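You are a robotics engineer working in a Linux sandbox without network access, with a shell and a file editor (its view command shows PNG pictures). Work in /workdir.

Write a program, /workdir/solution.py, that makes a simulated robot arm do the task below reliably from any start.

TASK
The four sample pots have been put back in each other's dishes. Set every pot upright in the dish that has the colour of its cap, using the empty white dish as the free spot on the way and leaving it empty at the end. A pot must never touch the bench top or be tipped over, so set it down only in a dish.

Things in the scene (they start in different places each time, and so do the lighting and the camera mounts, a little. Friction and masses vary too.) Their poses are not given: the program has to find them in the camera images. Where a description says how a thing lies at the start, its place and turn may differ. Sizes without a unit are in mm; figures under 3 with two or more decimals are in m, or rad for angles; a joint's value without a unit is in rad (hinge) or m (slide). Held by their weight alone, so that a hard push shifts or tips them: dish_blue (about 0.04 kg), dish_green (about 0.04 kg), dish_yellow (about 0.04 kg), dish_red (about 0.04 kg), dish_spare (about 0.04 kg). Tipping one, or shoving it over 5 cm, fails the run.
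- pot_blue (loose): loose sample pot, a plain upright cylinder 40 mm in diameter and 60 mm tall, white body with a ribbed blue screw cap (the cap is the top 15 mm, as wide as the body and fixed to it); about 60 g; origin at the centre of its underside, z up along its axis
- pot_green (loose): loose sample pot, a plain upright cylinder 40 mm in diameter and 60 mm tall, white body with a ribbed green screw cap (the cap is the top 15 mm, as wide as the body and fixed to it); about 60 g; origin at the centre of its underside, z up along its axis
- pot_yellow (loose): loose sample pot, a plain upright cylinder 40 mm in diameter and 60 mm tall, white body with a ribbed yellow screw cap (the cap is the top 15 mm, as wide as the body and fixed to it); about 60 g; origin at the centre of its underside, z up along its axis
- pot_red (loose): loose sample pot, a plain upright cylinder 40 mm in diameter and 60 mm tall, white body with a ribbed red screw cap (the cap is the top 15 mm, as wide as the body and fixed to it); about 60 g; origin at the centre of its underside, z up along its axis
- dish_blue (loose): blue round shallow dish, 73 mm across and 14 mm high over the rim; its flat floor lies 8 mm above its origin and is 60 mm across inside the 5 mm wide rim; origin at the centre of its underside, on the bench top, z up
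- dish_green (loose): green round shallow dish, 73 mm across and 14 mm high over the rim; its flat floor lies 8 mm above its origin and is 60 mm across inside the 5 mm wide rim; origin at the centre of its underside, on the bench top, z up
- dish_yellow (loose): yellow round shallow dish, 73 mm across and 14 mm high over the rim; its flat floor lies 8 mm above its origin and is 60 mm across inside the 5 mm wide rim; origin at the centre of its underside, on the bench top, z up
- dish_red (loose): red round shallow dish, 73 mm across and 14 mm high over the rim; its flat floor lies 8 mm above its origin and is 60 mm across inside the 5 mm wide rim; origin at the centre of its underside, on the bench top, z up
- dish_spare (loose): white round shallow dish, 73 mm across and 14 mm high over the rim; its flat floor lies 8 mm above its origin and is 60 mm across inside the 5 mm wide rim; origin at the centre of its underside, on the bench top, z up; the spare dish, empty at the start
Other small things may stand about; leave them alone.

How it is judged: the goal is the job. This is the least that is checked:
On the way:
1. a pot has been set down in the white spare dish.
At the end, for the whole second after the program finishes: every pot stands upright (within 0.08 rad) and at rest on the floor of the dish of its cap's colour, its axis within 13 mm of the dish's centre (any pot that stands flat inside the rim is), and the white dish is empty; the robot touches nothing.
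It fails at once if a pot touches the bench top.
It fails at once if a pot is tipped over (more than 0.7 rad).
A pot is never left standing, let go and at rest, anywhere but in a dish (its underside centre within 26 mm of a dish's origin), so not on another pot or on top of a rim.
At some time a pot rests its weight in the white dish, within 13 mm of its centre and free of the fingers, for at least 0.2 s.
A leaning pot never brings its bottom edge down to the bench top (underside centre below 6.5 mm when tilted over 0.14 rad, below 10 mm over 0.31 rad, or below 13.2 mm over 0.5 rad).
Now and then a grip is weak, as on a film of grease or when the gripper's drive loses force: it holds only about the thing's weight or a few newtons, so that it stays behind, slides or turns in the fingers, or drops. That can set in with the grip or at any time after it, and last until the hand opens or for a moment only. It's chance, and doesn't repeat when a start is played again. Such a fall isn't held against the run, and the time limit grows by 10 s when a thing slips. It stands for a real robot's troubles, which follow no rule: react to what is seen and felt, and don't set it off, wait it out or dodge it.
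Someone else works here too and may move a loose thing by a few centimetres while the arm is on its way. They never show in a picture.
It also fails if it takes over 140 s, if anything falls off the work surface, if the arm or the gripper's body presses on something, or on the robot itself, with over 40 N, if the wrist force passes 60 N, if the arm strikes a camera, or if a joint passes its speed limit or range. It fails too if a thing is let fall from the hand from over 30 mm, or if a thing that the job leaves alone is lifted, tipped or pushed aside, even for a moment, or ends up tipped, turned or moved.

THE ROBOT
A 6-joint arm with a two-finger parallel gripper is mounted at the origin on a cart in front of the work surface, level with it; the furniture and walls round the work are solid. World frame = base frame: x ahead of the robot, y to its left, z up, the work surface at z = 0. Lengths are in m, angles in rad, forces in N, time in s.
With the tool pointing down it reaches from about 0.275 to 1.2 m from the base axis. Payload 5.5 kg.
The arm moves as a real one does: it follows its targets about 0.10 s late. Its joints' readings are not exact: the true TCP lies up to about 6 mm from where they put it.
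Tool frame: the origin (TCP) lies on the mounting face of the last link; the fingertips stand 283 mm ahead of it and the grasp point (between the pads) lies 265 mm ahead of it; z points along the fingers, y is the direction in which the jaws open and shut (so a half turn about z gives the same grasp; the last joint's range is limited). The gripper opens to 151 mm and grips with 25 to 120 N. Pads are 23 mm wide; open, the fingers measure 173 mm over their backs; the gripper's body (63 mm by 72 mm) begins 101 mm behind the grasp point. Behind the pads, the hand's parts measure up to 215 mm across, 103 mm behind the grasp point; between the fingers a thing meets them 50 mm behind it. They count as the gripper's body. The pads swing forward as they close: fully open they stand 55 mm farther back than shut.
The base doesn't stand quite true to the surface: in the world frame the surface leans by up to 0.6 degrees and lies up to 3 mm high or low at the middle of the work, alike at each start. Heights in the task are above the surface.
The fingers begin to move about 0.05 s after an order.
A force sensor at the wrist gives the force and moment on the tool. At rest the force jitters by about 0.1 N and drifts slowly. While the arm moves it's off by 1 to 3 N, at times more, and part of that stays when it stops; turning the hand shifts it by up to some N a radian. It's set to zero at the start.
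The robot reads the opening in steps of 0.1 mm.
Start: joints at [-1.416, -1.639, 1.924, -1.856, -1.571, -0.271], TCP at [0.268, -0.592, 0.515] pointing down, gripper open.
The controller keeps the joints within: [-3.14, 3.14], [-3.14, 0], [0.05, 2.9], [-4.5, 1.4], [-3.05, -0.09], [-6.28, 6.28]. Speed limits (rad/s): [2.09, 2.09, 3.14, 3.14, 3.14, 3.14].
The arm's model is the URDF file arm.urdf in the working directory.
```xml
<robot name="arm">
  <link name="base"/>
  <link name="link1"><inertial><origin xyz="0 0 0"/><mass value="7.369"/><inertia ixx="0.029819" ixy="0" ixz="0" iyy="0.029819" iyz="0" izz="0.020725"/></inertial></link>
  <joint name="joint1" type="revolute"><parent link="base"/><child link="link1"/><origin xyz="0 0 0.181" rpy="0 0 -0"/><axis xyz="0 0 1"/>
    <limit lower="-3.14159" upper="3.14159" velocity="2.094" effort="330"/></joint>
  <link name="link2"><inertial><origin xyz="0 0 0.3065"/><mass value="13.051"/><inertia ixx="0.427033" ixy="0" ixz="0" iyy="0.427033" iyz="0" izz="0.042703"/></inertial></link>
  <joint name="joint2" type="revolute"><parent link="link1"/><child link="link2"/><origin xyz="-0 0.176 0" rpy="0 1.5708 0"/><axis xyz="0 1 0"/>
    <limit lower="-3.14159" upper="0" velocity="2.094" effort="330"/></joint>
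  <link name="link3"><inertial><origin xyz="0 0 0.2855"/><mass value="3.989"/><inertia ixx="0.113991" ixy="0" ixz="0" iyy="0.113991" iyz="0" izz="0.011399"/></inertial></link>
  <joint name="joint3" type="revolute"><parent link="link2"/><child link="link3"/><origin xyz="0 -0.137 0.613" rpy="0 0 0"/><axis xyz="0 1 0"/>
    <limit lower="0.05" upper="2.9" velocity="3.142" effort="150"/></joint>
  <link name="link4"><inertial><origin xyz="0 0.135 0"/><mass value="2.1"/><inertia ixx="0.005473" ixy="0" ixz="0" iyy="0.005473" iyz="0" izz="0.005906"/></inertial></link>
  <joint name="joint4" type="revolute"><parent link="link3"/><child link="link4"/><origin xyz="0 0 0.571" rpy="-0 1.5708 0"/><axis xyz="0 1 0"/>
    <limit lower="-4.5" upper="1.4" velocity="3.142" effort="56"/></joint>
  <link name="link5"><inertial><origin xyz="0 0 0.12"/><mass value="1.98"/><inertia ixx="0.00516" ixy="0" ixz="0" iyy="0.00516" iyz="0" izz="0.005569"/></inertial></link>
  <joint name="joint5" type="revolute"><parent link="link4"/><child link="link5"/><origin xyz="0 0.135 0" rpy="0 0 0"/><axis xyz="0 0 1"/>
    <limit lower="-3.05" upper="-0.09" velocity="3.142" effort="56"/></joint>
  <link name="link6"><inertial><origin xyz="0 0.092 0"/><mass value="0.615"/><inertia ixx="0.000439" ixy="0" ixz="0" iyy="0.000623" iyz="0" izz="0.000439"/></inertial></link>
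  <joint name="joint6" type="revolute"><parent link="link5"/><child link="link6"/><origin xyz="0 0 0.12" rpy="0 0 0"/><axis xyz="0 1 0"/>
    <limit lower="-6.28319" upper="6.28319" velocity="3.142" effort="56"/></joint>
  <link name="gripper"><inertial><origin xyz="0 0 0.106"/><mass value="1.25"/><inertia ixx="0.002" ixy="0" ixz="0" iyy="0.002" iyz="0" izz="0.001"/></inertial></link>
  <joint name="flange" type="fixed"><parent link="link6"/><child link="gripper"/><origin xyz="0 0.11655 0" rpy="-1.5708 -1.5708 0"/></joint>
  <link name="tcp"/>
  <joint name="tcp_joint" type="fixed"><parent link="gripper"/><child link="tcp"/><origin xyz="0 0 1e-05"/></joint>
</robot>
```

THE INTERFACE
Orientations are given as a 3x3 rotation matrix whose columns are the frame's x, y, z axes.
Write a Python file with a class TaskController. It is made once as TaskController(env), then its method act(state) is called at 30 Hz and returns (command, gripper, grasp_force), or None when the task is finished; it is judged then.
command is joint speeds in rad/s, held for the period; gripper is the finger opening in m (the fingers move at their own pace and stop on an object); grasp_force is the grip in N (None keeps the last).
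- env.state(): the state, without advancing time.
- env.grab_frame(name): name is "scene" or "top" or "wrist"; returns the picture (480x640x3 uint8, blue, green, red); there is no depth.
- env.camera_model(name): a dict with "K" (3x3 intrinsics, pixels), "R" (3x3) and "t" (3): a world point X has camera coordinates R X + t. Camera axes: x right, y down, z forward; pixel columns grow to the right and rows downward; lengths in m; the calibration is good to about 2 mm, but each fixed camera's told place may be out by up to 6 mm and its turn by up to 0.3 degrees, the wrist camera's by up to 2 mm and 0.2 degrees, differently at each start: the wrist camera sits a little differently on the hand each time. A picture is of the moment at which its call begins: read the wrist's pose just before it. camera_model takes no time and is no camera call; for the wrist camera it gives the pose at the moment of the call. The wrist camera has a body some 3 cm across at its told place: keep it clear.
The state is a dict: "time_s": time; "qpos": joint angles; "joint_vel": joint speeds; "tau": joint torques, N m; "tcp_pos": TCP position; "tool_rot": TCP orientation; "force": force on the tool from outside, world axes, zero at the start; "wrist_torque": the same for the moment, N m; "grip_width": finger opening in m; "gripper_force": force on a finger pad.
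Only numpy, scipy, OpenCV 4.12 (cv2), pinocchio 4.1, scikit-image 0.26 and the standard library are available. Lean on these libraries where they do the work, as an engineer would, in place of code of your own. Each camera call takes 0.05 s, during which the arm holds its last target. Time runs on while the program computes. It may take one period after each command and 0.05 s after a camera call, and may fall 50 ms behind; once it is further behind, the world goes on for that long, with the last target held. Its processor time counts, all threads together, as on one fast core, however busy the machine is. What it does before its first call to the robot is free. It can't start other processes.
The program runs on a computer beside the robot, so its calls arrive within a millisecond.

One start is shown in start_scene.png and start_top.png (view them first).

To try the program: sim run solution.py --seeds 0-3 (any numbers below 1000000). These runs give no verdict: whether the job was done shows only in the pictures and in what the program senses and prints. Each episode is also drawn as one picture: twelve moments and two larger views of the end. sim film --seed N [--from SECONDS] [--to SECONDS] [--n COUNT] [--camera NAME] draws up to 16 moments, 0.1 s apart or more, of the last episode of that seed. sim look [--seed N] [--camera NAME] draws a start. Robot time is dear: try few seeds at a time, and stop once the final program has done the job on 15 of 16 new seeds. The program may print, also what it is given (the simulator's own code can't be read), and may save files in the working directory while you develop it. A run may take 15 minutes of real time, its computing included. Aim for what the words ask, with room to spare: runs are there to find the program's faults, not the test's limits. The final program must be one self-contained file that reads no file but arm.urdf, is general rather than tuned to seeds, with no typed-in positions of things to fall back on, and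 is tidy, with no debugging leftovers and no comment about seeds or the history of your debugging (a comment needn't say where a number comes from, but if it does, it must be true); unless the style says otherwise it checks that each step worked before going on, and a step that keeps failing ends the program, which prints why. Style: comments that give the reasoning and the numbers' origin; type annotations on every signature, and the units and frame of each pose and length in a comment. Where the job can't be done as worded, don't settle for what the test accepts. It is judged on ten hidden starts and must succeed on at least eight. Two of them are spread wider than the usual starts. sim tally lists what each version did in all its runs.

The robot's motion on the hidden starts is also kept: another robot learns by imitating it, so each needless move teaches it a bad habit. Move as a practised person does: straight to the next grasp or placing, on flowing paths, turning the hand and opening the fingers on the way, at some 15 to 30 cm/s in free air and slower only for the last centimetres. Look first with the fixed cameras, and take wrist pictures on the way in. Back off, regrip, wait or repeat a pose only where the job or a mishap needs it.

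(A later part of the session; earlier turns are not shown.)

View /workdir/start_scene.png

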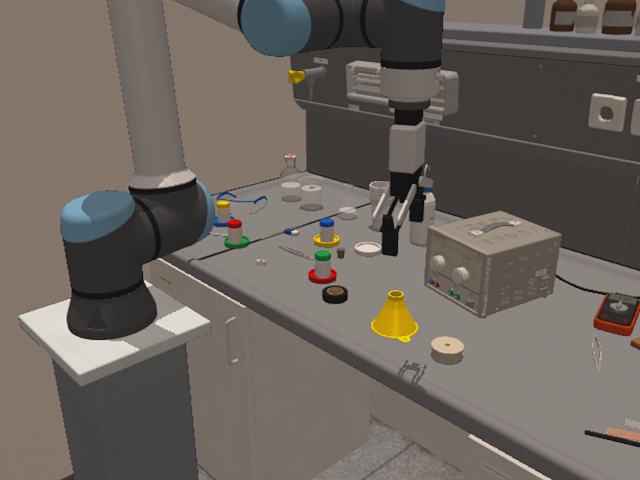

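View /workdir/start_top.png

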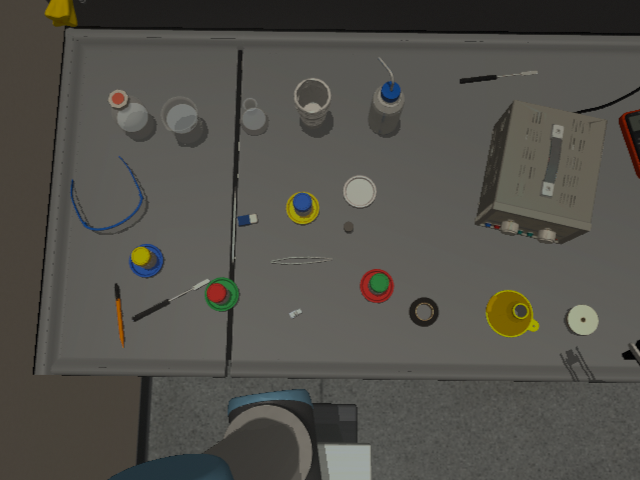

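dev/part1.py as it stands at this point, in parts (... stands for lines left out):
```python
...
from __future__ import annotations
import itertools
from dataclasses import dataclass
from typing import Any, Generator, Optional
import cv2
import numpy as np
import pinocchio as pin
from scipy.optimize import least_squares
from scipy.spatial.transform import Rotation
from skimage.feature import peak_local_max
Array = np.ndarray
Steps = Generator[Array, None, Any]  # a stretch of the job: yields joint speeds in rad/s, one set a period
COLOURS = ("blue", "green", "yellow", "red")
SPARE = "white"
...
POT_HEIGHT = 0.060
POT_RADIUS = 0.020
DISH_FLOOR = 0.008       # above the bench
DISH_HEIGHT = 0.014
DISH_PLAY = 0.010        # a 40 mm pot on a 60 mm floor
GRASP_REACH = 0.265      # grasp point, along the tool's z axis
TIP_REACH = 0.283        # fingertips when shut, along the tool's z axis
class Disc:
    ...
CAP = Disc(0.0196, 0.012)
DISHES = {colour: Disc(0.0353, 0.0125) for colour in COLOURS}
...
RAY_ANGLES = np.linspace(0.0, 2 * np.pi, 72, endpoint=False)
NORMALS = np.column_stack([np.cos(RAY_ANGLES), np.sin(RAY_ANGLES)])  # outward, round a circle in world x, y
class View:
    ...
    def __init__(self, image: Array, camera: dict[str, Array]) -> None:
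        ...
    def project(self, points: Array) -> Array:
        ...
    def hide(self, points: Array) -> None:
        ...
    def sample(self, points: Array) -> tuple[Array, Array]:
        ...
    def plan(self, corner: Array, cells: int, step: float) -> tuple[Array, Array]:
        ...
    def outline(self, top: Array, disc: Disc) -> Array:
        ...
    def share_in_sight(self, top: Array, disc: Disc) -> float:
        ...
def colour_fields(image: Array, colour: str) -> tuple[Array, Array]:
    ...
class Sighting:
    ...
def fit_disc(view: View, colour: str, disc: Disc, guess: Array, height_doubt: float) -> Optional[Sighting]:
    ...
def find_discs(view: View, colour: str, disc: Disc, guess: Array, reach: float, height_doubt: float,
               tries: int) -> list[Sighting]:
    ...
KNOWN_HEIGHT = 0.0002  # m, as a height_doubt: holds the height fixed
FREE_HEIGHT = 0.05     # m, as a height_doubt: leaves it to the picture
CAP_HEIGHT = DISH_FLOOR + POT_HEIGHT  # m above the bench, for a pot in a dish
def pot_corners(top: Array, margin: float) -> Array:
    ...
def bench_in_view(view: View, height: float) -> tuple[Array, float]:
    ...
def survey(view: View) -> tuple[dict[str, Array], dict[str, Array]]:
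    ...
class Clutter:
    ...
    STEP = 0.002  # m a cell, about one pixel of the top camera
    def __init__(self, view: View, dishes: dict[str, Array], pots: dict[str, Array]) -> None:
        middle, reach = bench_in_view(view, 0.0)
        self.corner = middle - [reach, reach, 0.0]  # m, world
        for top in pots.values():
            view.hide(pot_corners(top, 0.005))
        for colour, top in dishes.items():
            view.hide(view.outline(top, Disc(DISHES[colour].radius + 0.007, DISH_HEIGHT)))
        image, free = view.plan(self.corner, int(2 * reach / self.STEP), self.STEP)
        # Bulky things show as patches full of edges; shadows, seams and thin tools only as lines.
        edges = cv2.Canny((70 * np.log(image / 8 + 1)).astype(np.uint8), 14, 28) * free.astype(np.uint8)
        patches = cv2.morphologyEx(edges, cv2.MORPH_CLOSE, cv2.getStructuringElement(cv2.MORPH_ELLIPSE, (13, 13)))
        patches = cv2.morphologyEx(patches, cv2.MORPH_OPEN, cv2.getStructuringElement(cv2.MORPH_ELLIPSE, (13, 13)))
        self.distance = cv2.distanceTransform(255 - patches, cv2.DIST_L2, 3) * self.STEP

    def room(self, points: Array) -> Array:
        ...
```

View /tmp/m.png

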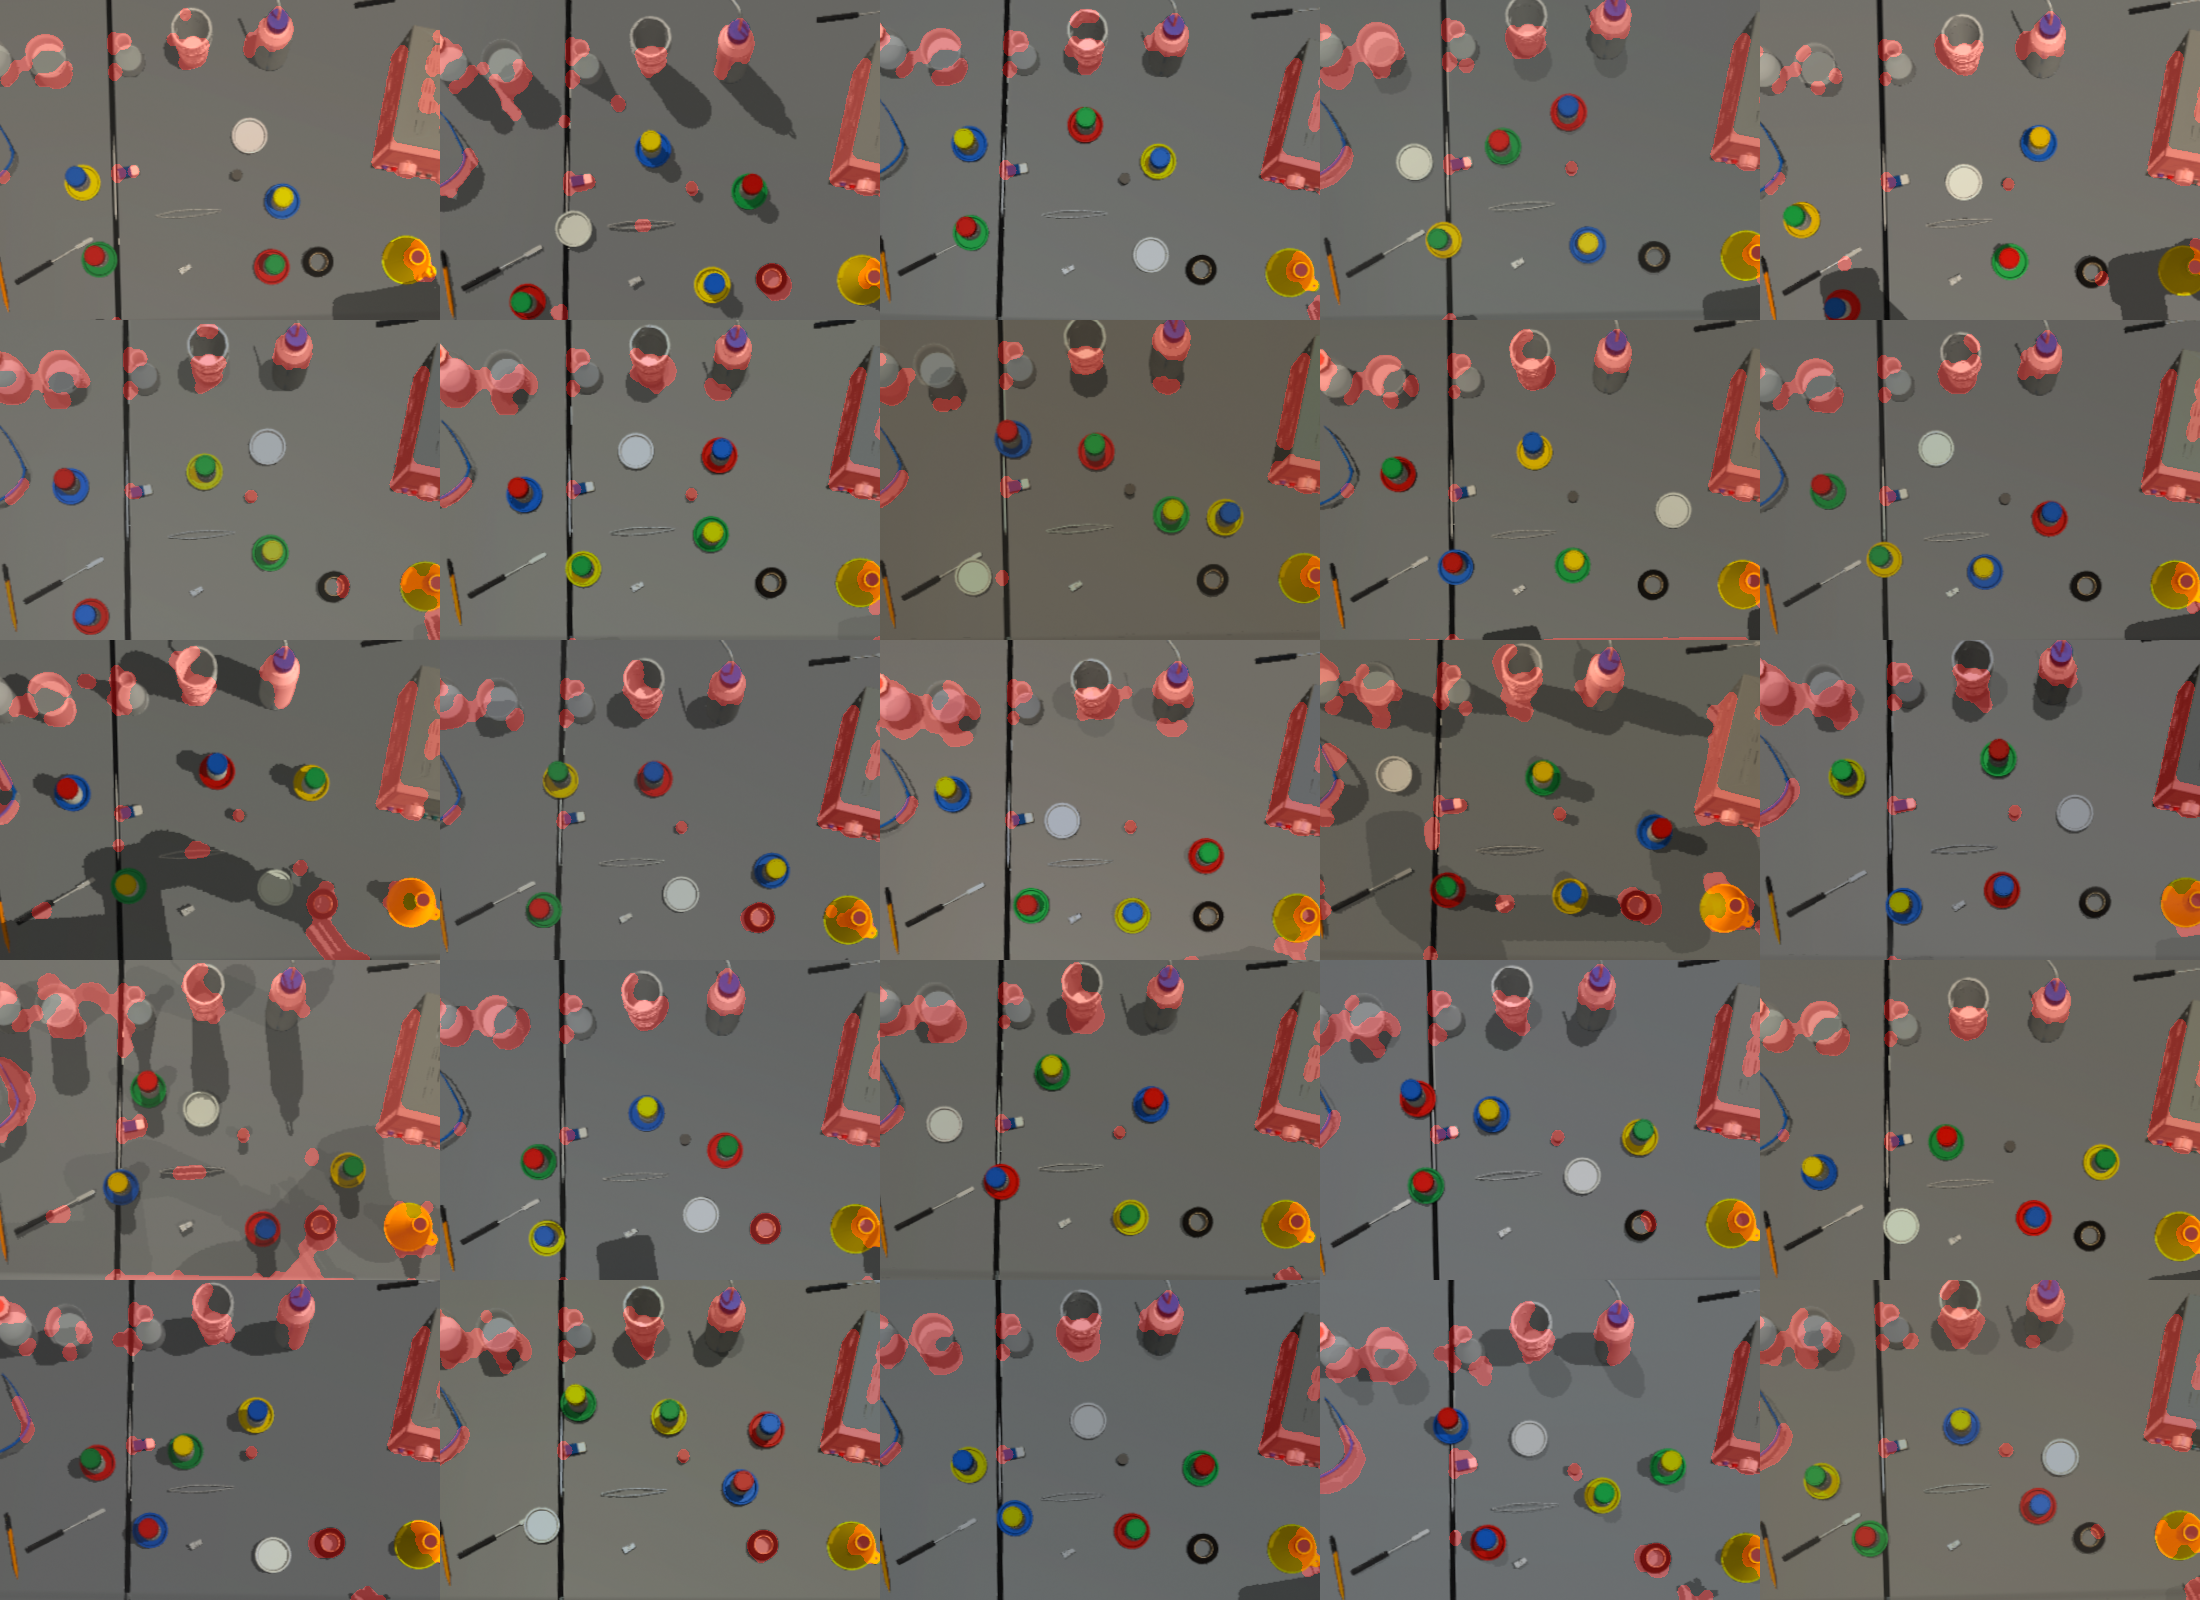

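```bash
cd /workdir; python - <<'E'
s=open('dev/part1.py').read()
s=s.replace('''        patches = cv2.morphologyEx(edges, cv2.MORPH_CLOSE, cv2.getStructuringElement(cv2.MORPH_ELLIPSE, (13, 13)))
        patches = cv2.morphologyEx(patches, cv2.MORPH_OPEN, cv2.getStructuringElement(cv2.MORPH_ELLIPSE, (13, 13)))
        self.distance = cv2.distanceTransform(255 - patches, cv2.DIST_L2, 3) * self.STEP
''','''        brush = cv2.getStructuringElement(cv2.MORPH_ELLIPSE, (13, 13))
        patches = cv2.morphologyEx(cv2.morphologyEx(edges, cv2.MORPH_CLOSE, brush), cv2.MORPH_OPEN, brush)
        # Whatever covers less than 40 mm by 40 mm is taken to be too low to reach the fingertips.
        _, labels, stats, _ = cv2.connectedComponentsWithStats(patches)
        bulky = (patches > 0) & (stats[labels, cv2.CC_STAT_AREA] > (0.04 / self.STEP) ** 2)
        self.distance = cv2.distanceTransform((~bulky).astype(np.uint8), cv2.DIST_L2, 3) * self.STEP
''')
open('dev/part1.py','w').write(s)
E
cat > dev/part2.py <<'E'


# ---------------------------------------------------------------------------------------------
# Moving
# ---------------------------------------------------------------------------------------------

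PERIOD = 1 / 30       # s
PICTURE_TIME = 0.05   # s for which a camera call holds the arm's target
CRUISE_SPEED = 0.28   # m/s
DESCENT_SPEED = 0.18  # m/s over the last DESCENT of a leg
DESCENT = 0.07        # m
TOUCH_SPEED = 0.015   # m/s; contact is as stiff as 19 N/mm (measured), so this builds 10 N a period
ACCELERATION = 0.9    # m/s^2
TURN_SPEED = 1.3      # rad/s


def turned(vector: Array, yaw: float) -> Array:
    """A vector (m) turned by yaw (rad) about the vertical."""
    return Rotation.from_euler("z", yaw).apply(vector)


def hand_pose(state: dict[str, Any]) -> Array:
    """The hand's measured pose (m and rad, world)."""
    rotation = state["tool_rot"]
    return np.append(state["tcp_pos"] + GRASP_REACH * rotation[:, 2], np.arctan2(rotation[1, 0], rotation[0, 0]))


def hand_bodies(state: dict[str, Any]) -> list[Array]:
    """Corners (m, world) of boxes that enclose the fingers, their linkages and the gripper's body."""
    gap = state["grip_width"] / 2
    tip = TIP_REACH - 0.080 + np.sqrt(0.080 ** 2 - gap ** 2)  # 80 mm links give the 55 mm swing of the pads
    boxes = [((-0.037, 0.037), (-0.045, 0.045), (0.150, 0.170))]  # ranges in x, y, z: m, tool frame
    for side in (-1.0, 1.0):
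        boxes.append(((-0.014, 0.014), (side * (gap - 0.001), side * (gap + 0.016)), (tip - 0.06, tip + 0.002)))
        boxes.append(((-0.022, 0.022), (side * (gap - 0.001), side * (gap + 0.034)), (0.160, tip - 0.050)))
    return [state["tcp_pos"] + np.array(list(itertools.product(*box))) @ state["tool_rot"].T for box in boxes]


class Arm:
    """Turns hand poses into joint speeds. The robot adds the speeds up to its target; so does this."""

    def __init__(self) -> None:
        self.model = pin.buildModelFromUrdf("arm.urdf")
        self.data = self.model.createData()
        self.tcp = self.model.getFrameId("tcp")
        self.joints = np.zeros(6)  # rad, the target
        self.pose = np.zeros(4)    # m and rad, world: the hand's pose at that target

    def start_at(self, state: dict[str, Any]) -> None:
        self.joints = np.array(state["qpos"])
        self.pose = hand_pose(state)

    def speeds_to(self, pose: Array) -> Array:
        """Joint speeds (rad/s) that bring the target to pose (m and rad, world) in one period."""
        rotation = Rotation.from_euler("xz", [np.pi, pose[3]]).as_matrix()
        position = pose[:3] - GRASP_REACH * rotation[:, 2]
        joints = self.joints
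        for _ in range(3):  # Newton's method, from a start only millimetres away
            jacobian = pin.computeFrameJacobian(self.model, self.data, joints, self.tcp, pin.LOCAL_WORLD_ALIGNED)
            now = pin.updateFramePlacement(self.model, self.data, self.tcp)
            error = np.append(position - now.translation, pin.log3(rotation @ now.rotation.T))
            joints = joints + np.linalg.solve(jacobian, error)
        joints = np.clip(joints, self.model.lowerPositionLimit + 0.03, self.model.upperPositionLimit - 0.03)
        speeds = (joints - self.joints) / PERIOD
        speeds /= max(1.0, float(np.max(np.abs(speeds) / (0.8 * self.model.velocityLimit))))
        self.joints = self.joints + speeds * PERIOD
        self.pose = pose.copy()
        return speeds


class Leg:
    """One flowing move of the hand: up, across and down, with rounded corners.

    Its goal may be changed on the way: the rest of the path then drifts over to it smoothly.
    """

    STRAIGHT = 0.025  # m straight up and down at the ends, to clear a rim or a cap

    def __init__(self, start: Array, goal: Array, height: float, creep: float = 0.0) -> None:
        """Poses are in m and rad, world. The leg crosses at height (m) and ends with creep (m) at touching speed."""
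        height = max(height, start[2], goal[2])
        across = np.append(goal[:2] - start[:2], 0.0)
        span = float(np.linalg.norm(across))
        u = np.linspace(0.0, 1.0, 40)[:, None]
        halves = []
        for end, direction in ((start, across), (goal, -across)):
            bend = max(height - end[2] - self.STRAIGHT, 0.0)
            corner = np.array([end[0], end[1], height])
            before, after = corner - [0.0, 0.0, bend], corner + direction * min(0.5, 1.3 * bend / max(span, 1e-6))
            halves.append(np.vstack([end[:3], (1 - u) ** 2 * before + 2 * u * (1 - u) * corner + u ** 2 * after]))
        points = np.vstack([halves[0], halves[1][::-1]])
        marks = np.append(0.0, np.cumsum(np.linalg.norm(np.diff(points, axis=0), axis=1) + 1e-9))
        self.length = float(marks[-1])
        self.marks = np.linspace(0.0, self.length, int(self.length / 0.002) + 3)  # m along the path
        points = np.column_stack([np.interp(self.marks, marks, axis) for axis in points.T])
        # The hand turns only while it is clear of the things at either end.
        turning = np.clip((self.marks - self.STRAIGHT) / max(self.length - self.STRAIGHT - 0.045, 0.002), 0.0, 1.0)
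        turning = turning ** 2 * (3 - 2 * turning)
        turning[-1] = 1.0
        self.path = np.column_stack([points, start[3] + (goal[3] - start[3]) * turning])
        self.limits = self._speed_limits()
        self.creep = creep
        self.goal = goal.copy()
        self.done = 0.0        # m along the path
        self.speed = 0.0       # m/s
        self.stop_short = 0.0  # m before the end at which to wait
        self.shift = np.zeros(4)       # m and rad, world: how far the path has drifted
        self.shift_rate = np.zeros(4)  # m/s and rad/s

    def _speed_limits(self) -> Array:
        """The speed (m/s) allowed at each mark by the bends, the hand's turning and the braking for them."""
        slope = np.gradient(self.path, self.marks, axis=0)
        curvature = np.linalg.norm(np.gradient(slope[:, :3], self.marks, axis=0), axis=1)
        limits = np.minimum.reduce([np.where(self.length - self.marks < DESCENT, DESCENT_SPEED, CRUISE_SPEED),
                                    np.sqrt(1.5 * ACCELERATION / (curvature + 1e-6)),
                                    TURN_SPEED / (np.abs(slope[:, 3]) + 1e-6)])
        run_up = 2 * ACCELERATION * self.marks
        return np.sqrt(np.minimum.accumulate((limits ** 2 + run_up)[::-1])[::-1] - run_up + 1e-6)

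    @property
    def left(self) -> float:
        """m of path still ahead."""
        return self.length - self.done

    @property
    def off_course(self) -> float:
        """m by which the fingers' course still misses the goal sideways."""
        miss = self.goal - self.path[-1] - self.shift
        return float(np.linalg.norm(miss[:2]) + 0.02 * abs(miss[3]))

    @property
    def at_rest(self) -> bool:
        """Whether the hand has got as far as it may."""
        miss = self.goal - self.path[-1] - self.shift
        return self.left <= self.stop_short + 1e-4 and self.speed < 0.03 and np.linalg.norm(miss[:3]) < 0.001

    def advance(self, duration: float) -> Array:
        """The pose (m and rad, world) after another duration (s)."""
        ticks = 4
        tick = duration / ticks
        for _ in range(ticks):
            wanted = min(float(np.interp(self.done, self.marks, self.limits)),
                         np.sqrt(2 * ACCELERATION * max(self.left - self.stop_short, 0.0)),
                         np.sqrt(TOUCH_SPEED ** 2 + 2 * ACCELERATION * max(self.left - self.creep, 0.0)))
            self.speed = float(np.clip(wanted, self.speed - 2 * ACCELERATION * tick, self.speed + ACCELERATION * tick))
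            self.done = min(self.done + self.speed * tick, self.length)
            # A critically damped approach (12 rad/s), no faster than 0.15 m/s and 0.8 rad/s.
            top_rate = np.array([0.15, 0.15, 0.15, 0.8])
            rate = np.clip(6.0 * (self.goal - self.path[-1] - self.shift), -top_rate, top_rate)
            self.shift_rate += 24.0 * tick * (rate - self.shift_rate)
            self.shift += self.shift_rate * tick
        return np.array([np.interp(self.done, self.marks, axis) for axis in self.path.T]) + self.shift


# ---------------------------------------------------------------------------------------------
# The job
# ---------------------------------------------------------------------------------------------

GRIP_DEPTH = 0.022     # m from the cap's top down to the grasp point: above the centre of mass,
                       # and the fingertips stay 30 mm over the bench
TRAVEL_HEIGHT = 0.128  # m, grasp point: a carried pot passes 22 mm over the other caps
SEARCH_HEIGHT = 0.23   # m, grasp point: from here the wrist camera overlooks a wide patch
OPEN_WIDTH = 0.068     # m: 14 mm to either side of a pot
SHUT_WIDTH = 0.028     # m: well inside a pot's 40 mm
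EMPTY_WIDTH = 0.034    # m: below this the fingers hold no pot
GRIP_FORCE = 30.0      # N: ample for 60 g, and a pot that is pushed up slides before the wrist is strained
TOUCH_FORCE = 6.0      # N: twice the force sensor's error while the arm moves
SEARCH_REACH = 0.075   # m: how far a thing may have been moved, with the top camera's error
ATTEMPTS = 4           # at one step, before giving up

Move = tuple[str, str]  # a pot and the dish it goes to


class GiveUp(Exception):
    """A step keeps failing."""


def shortest_plan(hand: Array, pots: dict[str, Array], homes: dict[str, Optional[str]],
                  dishes: dict[str, Array]) -> tuple[float, list[Move]]:
    """The length (m) and the moves of the shortest way to finish. Positions are in m, world.

    homes tells the dish in which each pot stands, or None. A pot goes to its own dish when that is
    free; otherwise one is parked, in the spare dish if possible, which frees a dish for the next.
    """
    astray = [pot for pot in homes if homes[pot] is None]
    waiting = astray or [pot for pot in homes if homes[pot] != pot]
    if not waiting:
        return 0.0, []
    free = [dish for dish in dishes if dish not in homes.values()]
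    moves = ([(pot, pot) for pot in waiting if pot in free]
             or [(pot, SPARE if SPARE in free else free[0]) for pot in waiting])
    plans = []
    for pot, dish in moves:
        length, rest = shortest_plan(dishes[dish], {**pots, pot: dishes[dish]}, {**homes, pot: dish}, dishes)
        length += np.linalg.norm(hand[:2] - pots[pot][:2]) + np.linalg.norm(pots[pot][:2] - dishes[dish][:2])
        plans.append((float(length), [(pot, dish)] + rest))
    return min(plans)


class TaskController:
    """Runs the job as one generator, which act advances by a period at a time."""

    def __init__(self, env: Any) -> None:
        self.env = env
        self.arm = Arm()
        self.state: dict[str, Any] = {}
        self.width = OPEN_WIDTH                    # m, ordered
        self.dishes: dict[str, Array] = {}         # m, world
        self.pots: dict[str, Array] = {}           # m, world
        self.homes: dict[str, Optional[str]] = {}  # the dish in which each pot stands
        self.clutter: Optional[Clutter] = None
        self.hold = np.zeros(3)  # m: the held pot from the grasp point, in world axes turned by the hand's yaw
        self.job = self._job()

    def act(self, state: dict[str, Any]) -> Optional[tuple[Array, float, float]]:
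        self.state = state
        try:
            speeds = next(self.job, None)
        except GiveUp as reason:
            print(f"Giving up at {state['time_s']:.1f} s: {reason}")
            return None
        return None if speeds is None else (speeds, self.width, GRIP_FORCE)

    def _report(self, event: str) -> None:
        print(f"{self.state['time_s']:5.1f} s: {event}")

    # ---- the steps

    def _job(self) -> Steps:
        self.arm.start_at(self.state)
        yield from self._survey()
        failures = 0
        while moves := shortest_plan(self.arm.pose, self.pots, self.homes, self.dishes)[1]:
            pot, dish = moves[0]
            if (yield from self._pick(pot)) and (yield from self._place(pot, dish)):
                self._report(f"the {pot} pot stands in the {dish} dish")
                failures = 0
            else:
                failures += 1
                if failures >= ATTEMPTS:
                    yield from self._withdraw()
                    raise GiveUp(f"the {pot} pot could not be brought to the {dish} dish in {failures} attempts")
        yield from self._withdraw()
        self._report("every pot stands in the dish of its colour")

    def _survey(self) -> Steps:
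        """Find the dishes, the pots and the clutter with the top camera, while the arm is out of its way."""
        for _ in range(ATTEMPTS):
            view = View(self.env.grab_frame("top"), self.env.camera_model("top"))
            self.dishes, self.pots = survey(view)
            self.homes = {pot: self._dish_under(pot, 0.02) for pot in self.pots}
            if len(self.dishes) == len(COLOURS) + 1 and len(set(self.homes.values()) - {None}) == len(COLOURS):
                self.clutter = Clutter(view, self.dishes, self.pots)
                return
            yield np.zeros(6)
        raise GiveUp(f"the top camera shows only the dishes {list(self.dishes)} and the pots {self.homes}")

    def _pick(self, pot: str) -> Steps:
        """Go to a pot and grip it. Returns whether it is held."""
        self.width = OPEN_WIDTH

        def goal(yaw: float) -> Array:
            return np.append(self.pots[pot] - [0.0, 0.0, GRIP_DEPTH], yaw)

        # The hand passes the gate, where the fingertips are still 15 mm over the cap, only on a fresh sighting.
        gate = GRIP_DEPTH + TIP_REACH - GRASP_REACH + 0.010
        leg = self._leg_to(goal(self._roomy_yaw(self.pots[pot], pot)))
        stations = self._stations(leg, gate, 0.008)
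        seen, misses = False, 0
        while not (leg.at_rest and leg.stop_short == 0.0 and not stations):
            leg.stop_short = 0.0 if seen and (leg.off_course < 0.004 or leg.left < gate / 2) else gate
            if not (self._reached(leg, stations) or (leg.at_rest and not seen)):
                yield self.arm.speeds_to(leg.advance(PERIOD))
                continue
            view = yield from self._look_in_passing(leg)
            seen = self._see_pot(view, pot)
            moved = float(np.linalg.norm(self.pots[pot][:2] - leg.goal[:2]))
            misses += int(not seen and leg.left < gate + 0.005)
            if misses >= 2 or (moved > 0.008 and leg.left < gate / 2):
                self._report(f"the {pot} pot is not where it was expected")
                yield from self._catch_up_and_stop(leg)
                if not seen:
                    yield from self._search_pot(pot)
                return False
            leg.goal = goal(self._roomy_yaw(self.pots[pot], pot, leg.goal[3]) if moved > 0.02 else leg.goal[3])
            yield self._catch_up(leg)
        while np.linalg.norm(hand_pose(self.state)[:3] - leg.goal[:3]) > 0.005 and self._still_moving():
            yield self.arm.speeds_to(leg.advance(PERIOD))
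        # The fingers take 0.2 s to reach the pot, in which the arm settles.
        self.width = SHUT_WIDTH
        deadline = self.state["time_s"] + 0.7
        while self.state["time_s"] < deadline and self.state["gripper_force"] < 0.7 * GRIP_FORCE:
            yield self.arm.speeds_to(leg.advance(PERIOD))
        if not EMPTY_WIDTH < self.state["grip_width"] < 2 * POT_RADIUS + 0.004:
            self._report(f"the fingers closed to {1000 * self.state['grip_width']:.0f} mm, not on the {pot} pot")
            yield from self._open()
            return False
        # Closing centres the pot between the pads.
        pose = hand_pose(self.state)
        self.hold = turned(self.pots[pot] - pose[:3], -pose[3]) * [1.0, 0.0, 1.0]
        return True

    def _place(self, pot: str, dish: str) -> Steps:
        """Bring the held pot to a dish, or failing that let it stand safely. Returns whether it got there."""
        source = self.homes[pot]
        self.homes[pot] = None
        target = dish
        for _ in range(ATTEMPTS):
            outcome = yield from self._carry(pot, target, source)
            if outcome == "down":
                yield from self._release(pot)
                return self.homes[pot] == dish
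            if outcome == "lost":
                self._report(f"the {pot} pot has slipped out of the fingers")
                yield from self._open()
                yield from self._search_pot(pot)
                return False
            if outcome == "sliding":
                self._report(f"the {pot} pot slides in the fingers; setting it down to grip it anew")
                target = source
            elif outcome == "hidden":
                self._report(f"the {target} dish is not where it was expected")
                yield from self._search_dish(target, pot)
            else:
                self._report(f"the {pot} pot did not come down on the floor of the {target} dish")
        raise GiveUp(f"the {pot} pot could not be set down in the {target} dish in {ATTEMPTS} attempts")

    def _carry(self, pot: str, dish: str, source: Optional[str]) -> Steps:
        """Carry the held pot until it rests on a dish's floor ("down").

        Stops early if it is "lost", is "sliding" while still over the dish it came from, if the
        dish is "hidden", or if the pot "missed" the floor.
        """
        # Between two places the floor's height differs by the bench's lean (0.6 degrees) and the arm's error.
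        doubt = 0.003 + 0.012 * float(np.linalg.norm(self.dishes[dish][:2] - self.pots[pot][:2]))

        def goal(yaw: float) -> Array:
            cap = np.append(self.dishes[dish][:2], CAP_HEIGHT - doubt)
            return np.append(cap - turned(self.hold, yaw), yaw)

        # The hand passes the gate, where the pot is still 15 mm over the rim, only on a fresh sighting.
        gate = DISH_HEIGHT - DISH_FLOOR + doubt + 0.015
        leg = self._leg_to(goal(self._roomy_yaw(self.dishes[dish], pot)), 2 * doubt)
        stations = self._stations(leg, gate, leg.length - 0.045)
        first_hold = self.hold.copy()
        forces = [self.state["force"][2]]
        seen, misses = False, 0
        while not (leg.at_rest and leg.stop_short == 0.0 and not self._still_moving()):
            if self.state["grip_width"] < EMPTY_WIDTH:
                self._note_held(pot)
                yield from self._stop(leg)
                return "lost"
            if leg.left < gate and self.state["force"][2] - np.median(forces[-12:]) > TOUCH_FORCE:
                # The target runs ahead of the arm; taking it back ends the push.
                yield self.arm.speeds_to(np.append(hand_pose(self.state)[:3], self.arm.pose[3]))
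                break
            forces.append(self.state["force"][2])
            leg.stop_short = 0.0 if seen and (leg.off_course < 0.004 or leg.left < gate / 2) else gate
            if not (self._reached(leg, stations) or (leg.at_rest and not seen)):
                yield self.arm.speeds_to(leg.advance(PERIOD))
                continue
            view = yield from self._look_in_passing(leg)
            self._see_held(view, pot)
            if (source not in (None, dish) and first_hold[2] - self.hold[2] > 0.005
                    and np.linalg.norm(hand_pose(self.state)[:2] - self.dishes[source][:2]) < 0.03):
                yield from self._catch_up_and_stop(leg)
                return "sliding"
            before = self.dishes[dish]
            seen = self._see_dish(view, dish)
            misses += int(not seen and leg.left < gate + 0.005)
            if misses >= 2:
                yield from self._catch_up_and_stop(leg)
                return "hidden"
            moved = float(np.linalg.norm(self.dishes[dish] - before))
            leg.goal = goal(self._roomy_yaw(self.dishes[dish], pot, leg.goal[3]) if moved > 0.02 else leg.goal[3])
            yield self._catch_up(leg)
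        view = self._look()
        self._see_held(view, pot)
        self._see_dish(view, dish)
        cap = self._held_top()
        centred = np.linalg.norm(cap[:2] - self.dishes[dish][:2]) < DISH_PLAY - 0.002
        return "down" if centred and cap[2] < CAP_HEIGHT + doubt + 0.004 else "missed"

    def _release(self, pot: str) -> Steps:
        """Let go of a pot that has been set down, and see in which dish it stands."""
        self._note_held(pot)
        yield from self._open()
        if self._see_pot(self._look(), pot, 0.015):
            self.homes[pot] = self._dish_under(pot, DISH_PLAY + 0.001)
        else:
            yield from self._search_pot(pot)

    def _open(self) -> Steps:
        """Open the fingers, and wait just until they are clear of a pot."""
        self.width = OPEN_WIDTH
        deadline = self.state["time_s"] + 1.5
        while self.state["grip_width"] < 2 * POT_RADIUS + 0.008:
            if self.state["time_s"] > deadline:
                raise GiveUp("the fingers do not open")
            yield np.zeros(6)

    def _withdraw(self) -> Steps:
        """Lift the open hand clear of the pots."""
        pose = self.arm.pose
        yield from self._go(np.array([pose[0], pose[1], max(pose[2], TRAVEL_HEIGHT), pose[3]]))

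    # ---- looking for what is not where it should be

    def _viewpoints(self, place: Array) -> list[Array]:
        """Hand poses (m and rad, world) that show place (m, world) and its surroundings past the fingers."""
        yaw = self.arm.pose[3]
        return [np.append(np.append(place[:2], SEARCH_HEIGHT) - turned(np.array([back, 0.0, 0.0]), yaw), yaw)
                for back in (0.03, 0.11)]

    def _search_pot(self, pot: str) -> Steps:
        """Find a pot that has slipped or been moved: from where the hand is, or else from higher up."""
        for viewpoint in [None] + self._viewpoints(self.pots[pot]):
            if viewpoint is not None:
                yield from self._go(viewpoint)
            view = self._look()
            if self._see_pot(view, pot, 2 * SEARCH_REACH):
                for dish in self.dishes:
                    if np.linalg.norm(self.dishes[dish][:2] - self.pots[pot][:2]) < SEARCH_REACH:
                        self._see_dish(view, dish)
                self.homes[pot] = self._dish_under(pot, DISH_PLAY + 0.001)
                return
        raise GiveUp(f"the {pot} pot is nowhere to be seen standing upright")

    def _search_dish(self, dish: str, pot: str) -> Steps:
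        """Find a dish that has been moved out of sight, with a pot in the hand."""
        for viewpoint in self._viewpoints(self.dishes[dish]):
            yield from self._go(viewpoint)
            view = self._look()
            self._see_held(view, pot)
            if self._see_dish(view, dish, 2 * SEARCH_REACH):
                return
        raise GiveUp(f"the {dish} dish is nowhere to be seen")

    # ---- the wrist camera

    def _look(self) -> View:
        """A wrist picture of the moment of self.state."""
        camera = self.env.camera_model("wrist")
        view = View(self.env.grab_frame("wrist"), camera)
        for body in hand_bodies(self.state):
            view.hide(body)
        return view

    def _look_in_passing(self, leg: Leg) -> Steps:
        """A wrist picture without a halt: the target gains half of the time it is held before, half after."""
        yield self._catch_up(leg)
        return self._look()

    def _catch_up(self, leg: Leg) -> Array:
        """Joint speeds (rad/s) for the period before or after a picture."""
        return self.arm.speeds_to(leg.advance(PERIOD + PICTURE_TIME / 2))

    @staticmethod
    def _best(view: View, colour: str, disc: Disc, guess: Array, reach: float, height_doubt: float) -> Optional[Array]:
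        """The position (m, world) of a disc near guess, if enough of its outline is seen to trust it."""
        for sighting in find_discs(view, colour, disc, guess, reach, height_doubt, 3):
            if sighting.support > max(0.3, 0.55 * sighting.visible):
                return sighting.top
        return None

    def _see_pot(self, view: View, pot: str, reach: float = SEARCH_REACH) -> bool:
        """Measure a standing pot, and its dish, which may have been moved with it."""
        top = self._best(view, pot, CAP, np.append(self.pots[pot][:2], CAP_HEIGHT), reach, KNOWN_HEIGHT)
        if top is None:
            return False
        view.hide(pot_corners(top, 0.001))
        dish = self.homes[pot]
        if dish is not None and not self._see_dish(view, dish):
            self.dishes[dish] = self.dishes[dish] + np.append((top - self.pots[pot])[:2], 0.0)
        self.pots[pot] = top
        return True

    def _see_dish(self, view: View, dish: str, reach: float = SEARCH_REACH) -> bool:
        top = self._best(view, dish, DISHES[dish], np.append(self.dishes[dish][:2], DISH_HEIGHT), reach, KNOWN_HEIGHT)
        if top is not None:
            self.dishes[dish] = top
        return top is not None

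    def _see_held(self, view: View, pot: str) -> None:
        """Measure how far the held pot has slid along the fingers, and mask it in the view."""
        top = self._best(view, pot, CAP, self._held_top(), 0.02, FREE_HEIGHT)
        if top is not None:
            # The camera looks at the cap aslant, so the direction to it tells its height better than its size.
            pose = hand_pose(self.state)
            eye, sight = turned(view.eye - pose[:3], -pose[3]), turned(top - view.eye, -pose[3])
            self.hold[2] = eye[2] + sight[2] * (self.hold[0] - eye[0]) / sight[0]
        view.hide(pot_corners(self._held_top(), 0.002))

    def _held_top(self) -> Array:
        """The position (m, world) of the held pot."""
        pose = hand_pose(self.state)
        return pose[:3] + turned(self.hold, pose[3])

    def _note_held(self, pot: str) -> None:
        """Remember that a pot leaves the hand here."""
        self.pots[pot] = np.append(self._held_top()[:2], CAP_HEIGHT)

    def _dish_under(self, pot: str, tolerance: float) -> Optional[str]:
        """The dish whose centre is within tolerance (m) of a pot's axis."""
        gaps = {dish: float(np.linalg.norm(top[:2] - self.pots[pot][:2])) for dish, top in self.dishes.items()}
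        nearest = min(gaps, key=gaps.__getitem__)
        return nearest if gaps[nearest] < tolerance else None

    # ---- legs

    def _roomy_yaw(self, place: Array, pot: str, yaw: Optional[float] = None) -> float:
        """The yaw (rad) nearest to the given or present one that leaves the open hand room at place (m, world)."""
        if yaw is None:
            yaw = self.arm.pose[3]
            if self.arm.pose[2] > SEARCH_HEIGHT + 0.01:  # on the long way in, let the hand swing round with the base
                yaw += np.arctan2(place[1], place[0]) - np.arctan2(self.arm.pose[1], self.arm.pose[0])
        turns = np.radians(np.arange(-90, 91, 5))
        # Corners of the linkages, seen from above (m, tool frame); they stand 33 mm outside the pads.
        corners = np.array([[x, side * (OPEN_WIDTH / 2 + y)] for x in (-0.02, 0.02) for y in (0.0, 0.033)
                            for side in (-1, 1)])
        rotations = Rotation.from_euler("z", yaw + turns).as_matrix()[:, :2, :2]
        points = place[:2] + corners @ rotations.transpose(0, 2, 1)
        room = self.clutter.room(points) - 0.012  # the top camera's error
        for other, top in self.pots.items():
            if other != pot:
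                room = np.minimum(room, np.linalg.norm(points - top[:2], axis=2) - POT_RADIUS)
        # Up to 20 mm of room, each further mm is worth a turn of 0.2 rad.
        cost = np.abs(turns) + 200.0 * np.maximum(0.020 - room.min(axis=1), 0.0)
        return float(yaw + turns[np.argmin(cost)])

    def _leg_to(self, goal: Array, creep: float = 0.0) -> Leg:
        """A leg to goal (m and rad, world): over the other pots, or straight down if the hand is above it."""
        start = self.arm.pose
        if np.linalg.norm(goal[:2] - start[:2]) < DISH_PLAY:
            return Leg(start, np.append(goal[:3], start[3]), 0.0, creep)
        return Leg(start, goal, TRAVEL_HEIGHT, creep)

    @staticmethod
    def _stations(leg: Leg, gate: float, extra: float) -> list[float]:
        """Where to take pictures, as m before the leg's end: the last one early enough to brake for the gate."""
        regular = gate + 0.03 + np.array([0.0, 0.07, 0.17, 0.30, 0.43])
        return sorted([extra, regular[0], *regular[1:][regular[1:] < leg.length - 0.09]])

    @staticmethod
    def _reached(leg: Leg, stations: list[float]) -> bool:
        """Whether the leg has got to a station; those behind it are struck off."""
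        count = len(stations)
        stations[:] = [station for station in stations if station < leg.left]
        return len(stations) < count

    def _still_moving(self) -> bool:
        return bool(np.max(np.abs(self.state["joint_vel"])) > 0.008)

    def _go(self, goal: Array) -> Steps:
        """Move to a pose (m and rad, world) in free air."""
        leg = Leg(self.arm.pose, goal, TRAVEL_HEIGHT)
        while not leg.at_rest or self._still_moving():
            yield self.arm.speeds_to(leg.advance(PERIOD))

    def _stop(self, leg: Leg) -> Steps:
        """Brake along the leg."""
        leg.stop_short = leg.length
        while leg.speed > 0.0:
            yield self.arm.speeds_to(leg.advance(PERIOD))

    def _catch_up_and_stop(self, leg: Leg) -> Steps:
        yield from self._stop(leg)
E
cat > dev/dbg.py <<'E'
import sys,pickle,time,os
sys.path.insert(0,'/workdir')
import numpy as np, cv2
import solution as S
class TaskController(S.TaskController):
    def __init__(s,env):
        super().__init__(env); s.log=[]; s.pics=[]; s.ev=[]; s.cpu=[]
    def _look(s):
        c=s.env.camera_model('wrist'); v=super()._look(); s.pics.append([s.state,c,v.image,v.free,[]]); return v
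    def _best(s,view,colour,disc,guess,reach,hd):
        r=S.find_discs(view,colour,disc,guess,reach,hd,3)
        ok=None
        for x in r:
            if S.TaskController._trust(x): ok=x.top;break
        s.pics[-1][4].append((colour,disc.radius,disc.thickness,guess.copy(),hd,[(x.top,x.support,x.visible) for x in r],ok,s.hold.copy()))
        return ok
    def _report(s,e):
        s.ev.append((s.state['time_s'],e)); super()._report(e)
    def act(s,st):
        t=time.process_time()
        try: r=super().act(st)
        except Exception:
            s.dump();raise
        s.log.append((st,s.arm.pose.copy(),s.width,time.process_time()-t))
        if len(s.log)%150==0 and False: s.dump()
        if r is None: s.dump()
        return r
    def dump(s):
        n=f'dev/run_{time.time_ns()//1000000%100000000}.pkl'
        pickle.dump((s.log,s.pics,s.ev),open(n,'wb'));print(n,'max cpu',np.round(sorted(l[3] for l in s.log)[-3:],3))
E
python - <<'E'
s=open('dev/part2.py').read()
s=s.replace('''    @staticmethod
    def _best(view: View, colour: str, disc: Disc, guess: Array, reach: float, height_doubt: float) -> Optional[Array]:''','''    @staticmethod
    def _trust(sighting: Sighting) -> bool:
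        return sighting.support > max(0.3, 0.55 * sighting.visible)

    def _best(self, view: View, colour: str, disc: Disc, guess: Array, reach: float, height_doubt: float) -> Optional[Array]:''').replace("if sighting.support > max(0.3, 0.55 * sighting.visible):","if self._trust(sighting):")
open('dev/part2.py','w').write(s)
E
cat dev/part1.py dev/part2.py > solution.py; sim run dev/dbg.py --seeds 0-1
```

```text
seed 0: stopped at 32.16 s: the program stopped with an error, or used up its computing time (32.16 s, 0.28 s of it while the program computed)
  peaks (forces smoothed over 0.04 s; joint_speed as a share of its limit): {'wrist_N': 17.68, 'joint_speed': 0.37}
  printed:
    Traceback (most recent call last):
      File "/workdir/dev/dbg.py", line 26, in act
        if r is None: s.dump()
                      ~~~~~~^^
      File "/workdir/dev/dbg.py", line 30, in dump
        pickle.dump((s.log,s.pics,s.ev),open(n,'wb'));print(n,'max cpu',np.round(sorted(l[3] for l in s.log)[-3:],3))
        ~~~~~~~~~~~^^^^^^^^^^^^^^^^^^^^^^^^^^^^^^^^^^
    OSError: [Errno 27] File too large
      5.7 s: the yellow pot stands in the white dish
     11.8 s: the green pot stands in the green dish
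     16.9 s: the yellow pot stands in the yellow dish
     21.9 s: the blue pot stands in the white dish
     26.5 s: the red pot stands in the red dish
     31.2 s: the blue pot stands in the blue dish
     32.2 s: every pot stands in the dish of its colour
seed 1: stopped at 29.42 s: the program stopped with an error, or used up its computing time (29.42 s, 0.23 s of it while the program computed)
  peaks (forces smoothed over 0.04 s; joint_speed as a share of its limit): {'wrist_N': 14.63, 'joint_speed': 0.31}
  printed:
    Traceback (most recent call last):
      File "/workdir/dev/dbg.py", line 26, in act
        if r is None: s.dump()
                      ~~~~~~^^
      File "/workdir/dev/dbg.py", line 30, in dump
        pickle.dump((s.log,s.pics,s.ev),open(n,'wb'));print(n,'max cpu',np.round(sorted(l[3] for l in s.log)[-3:],3))
        ~~~~~~~~~~~^^^^^^^^^^^^^^^^^^^^^^^^^^^^^^^^^^
    OSError: [Errno 27] File too large
      5.8 s: the blue pot stands in the white dish
     10.8 s: the yellow pot stands in the yellow dish
     16.0 s: the green pot stands in the green dish
     21.6 s: the red pot stands in the red dish
     24.2 s: the blue pot slides in the fingers; setting it down to grip it anew
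     28.5 s: the blue pot stands in the blue dish
     29.4 s: every pot stands in the dish of its colour
seed 0 drawn, picture: /workdir/pics/film_4_0.png
seed 1 drawn, picture: /workdir/pics/film_4_1.png
2 run
```

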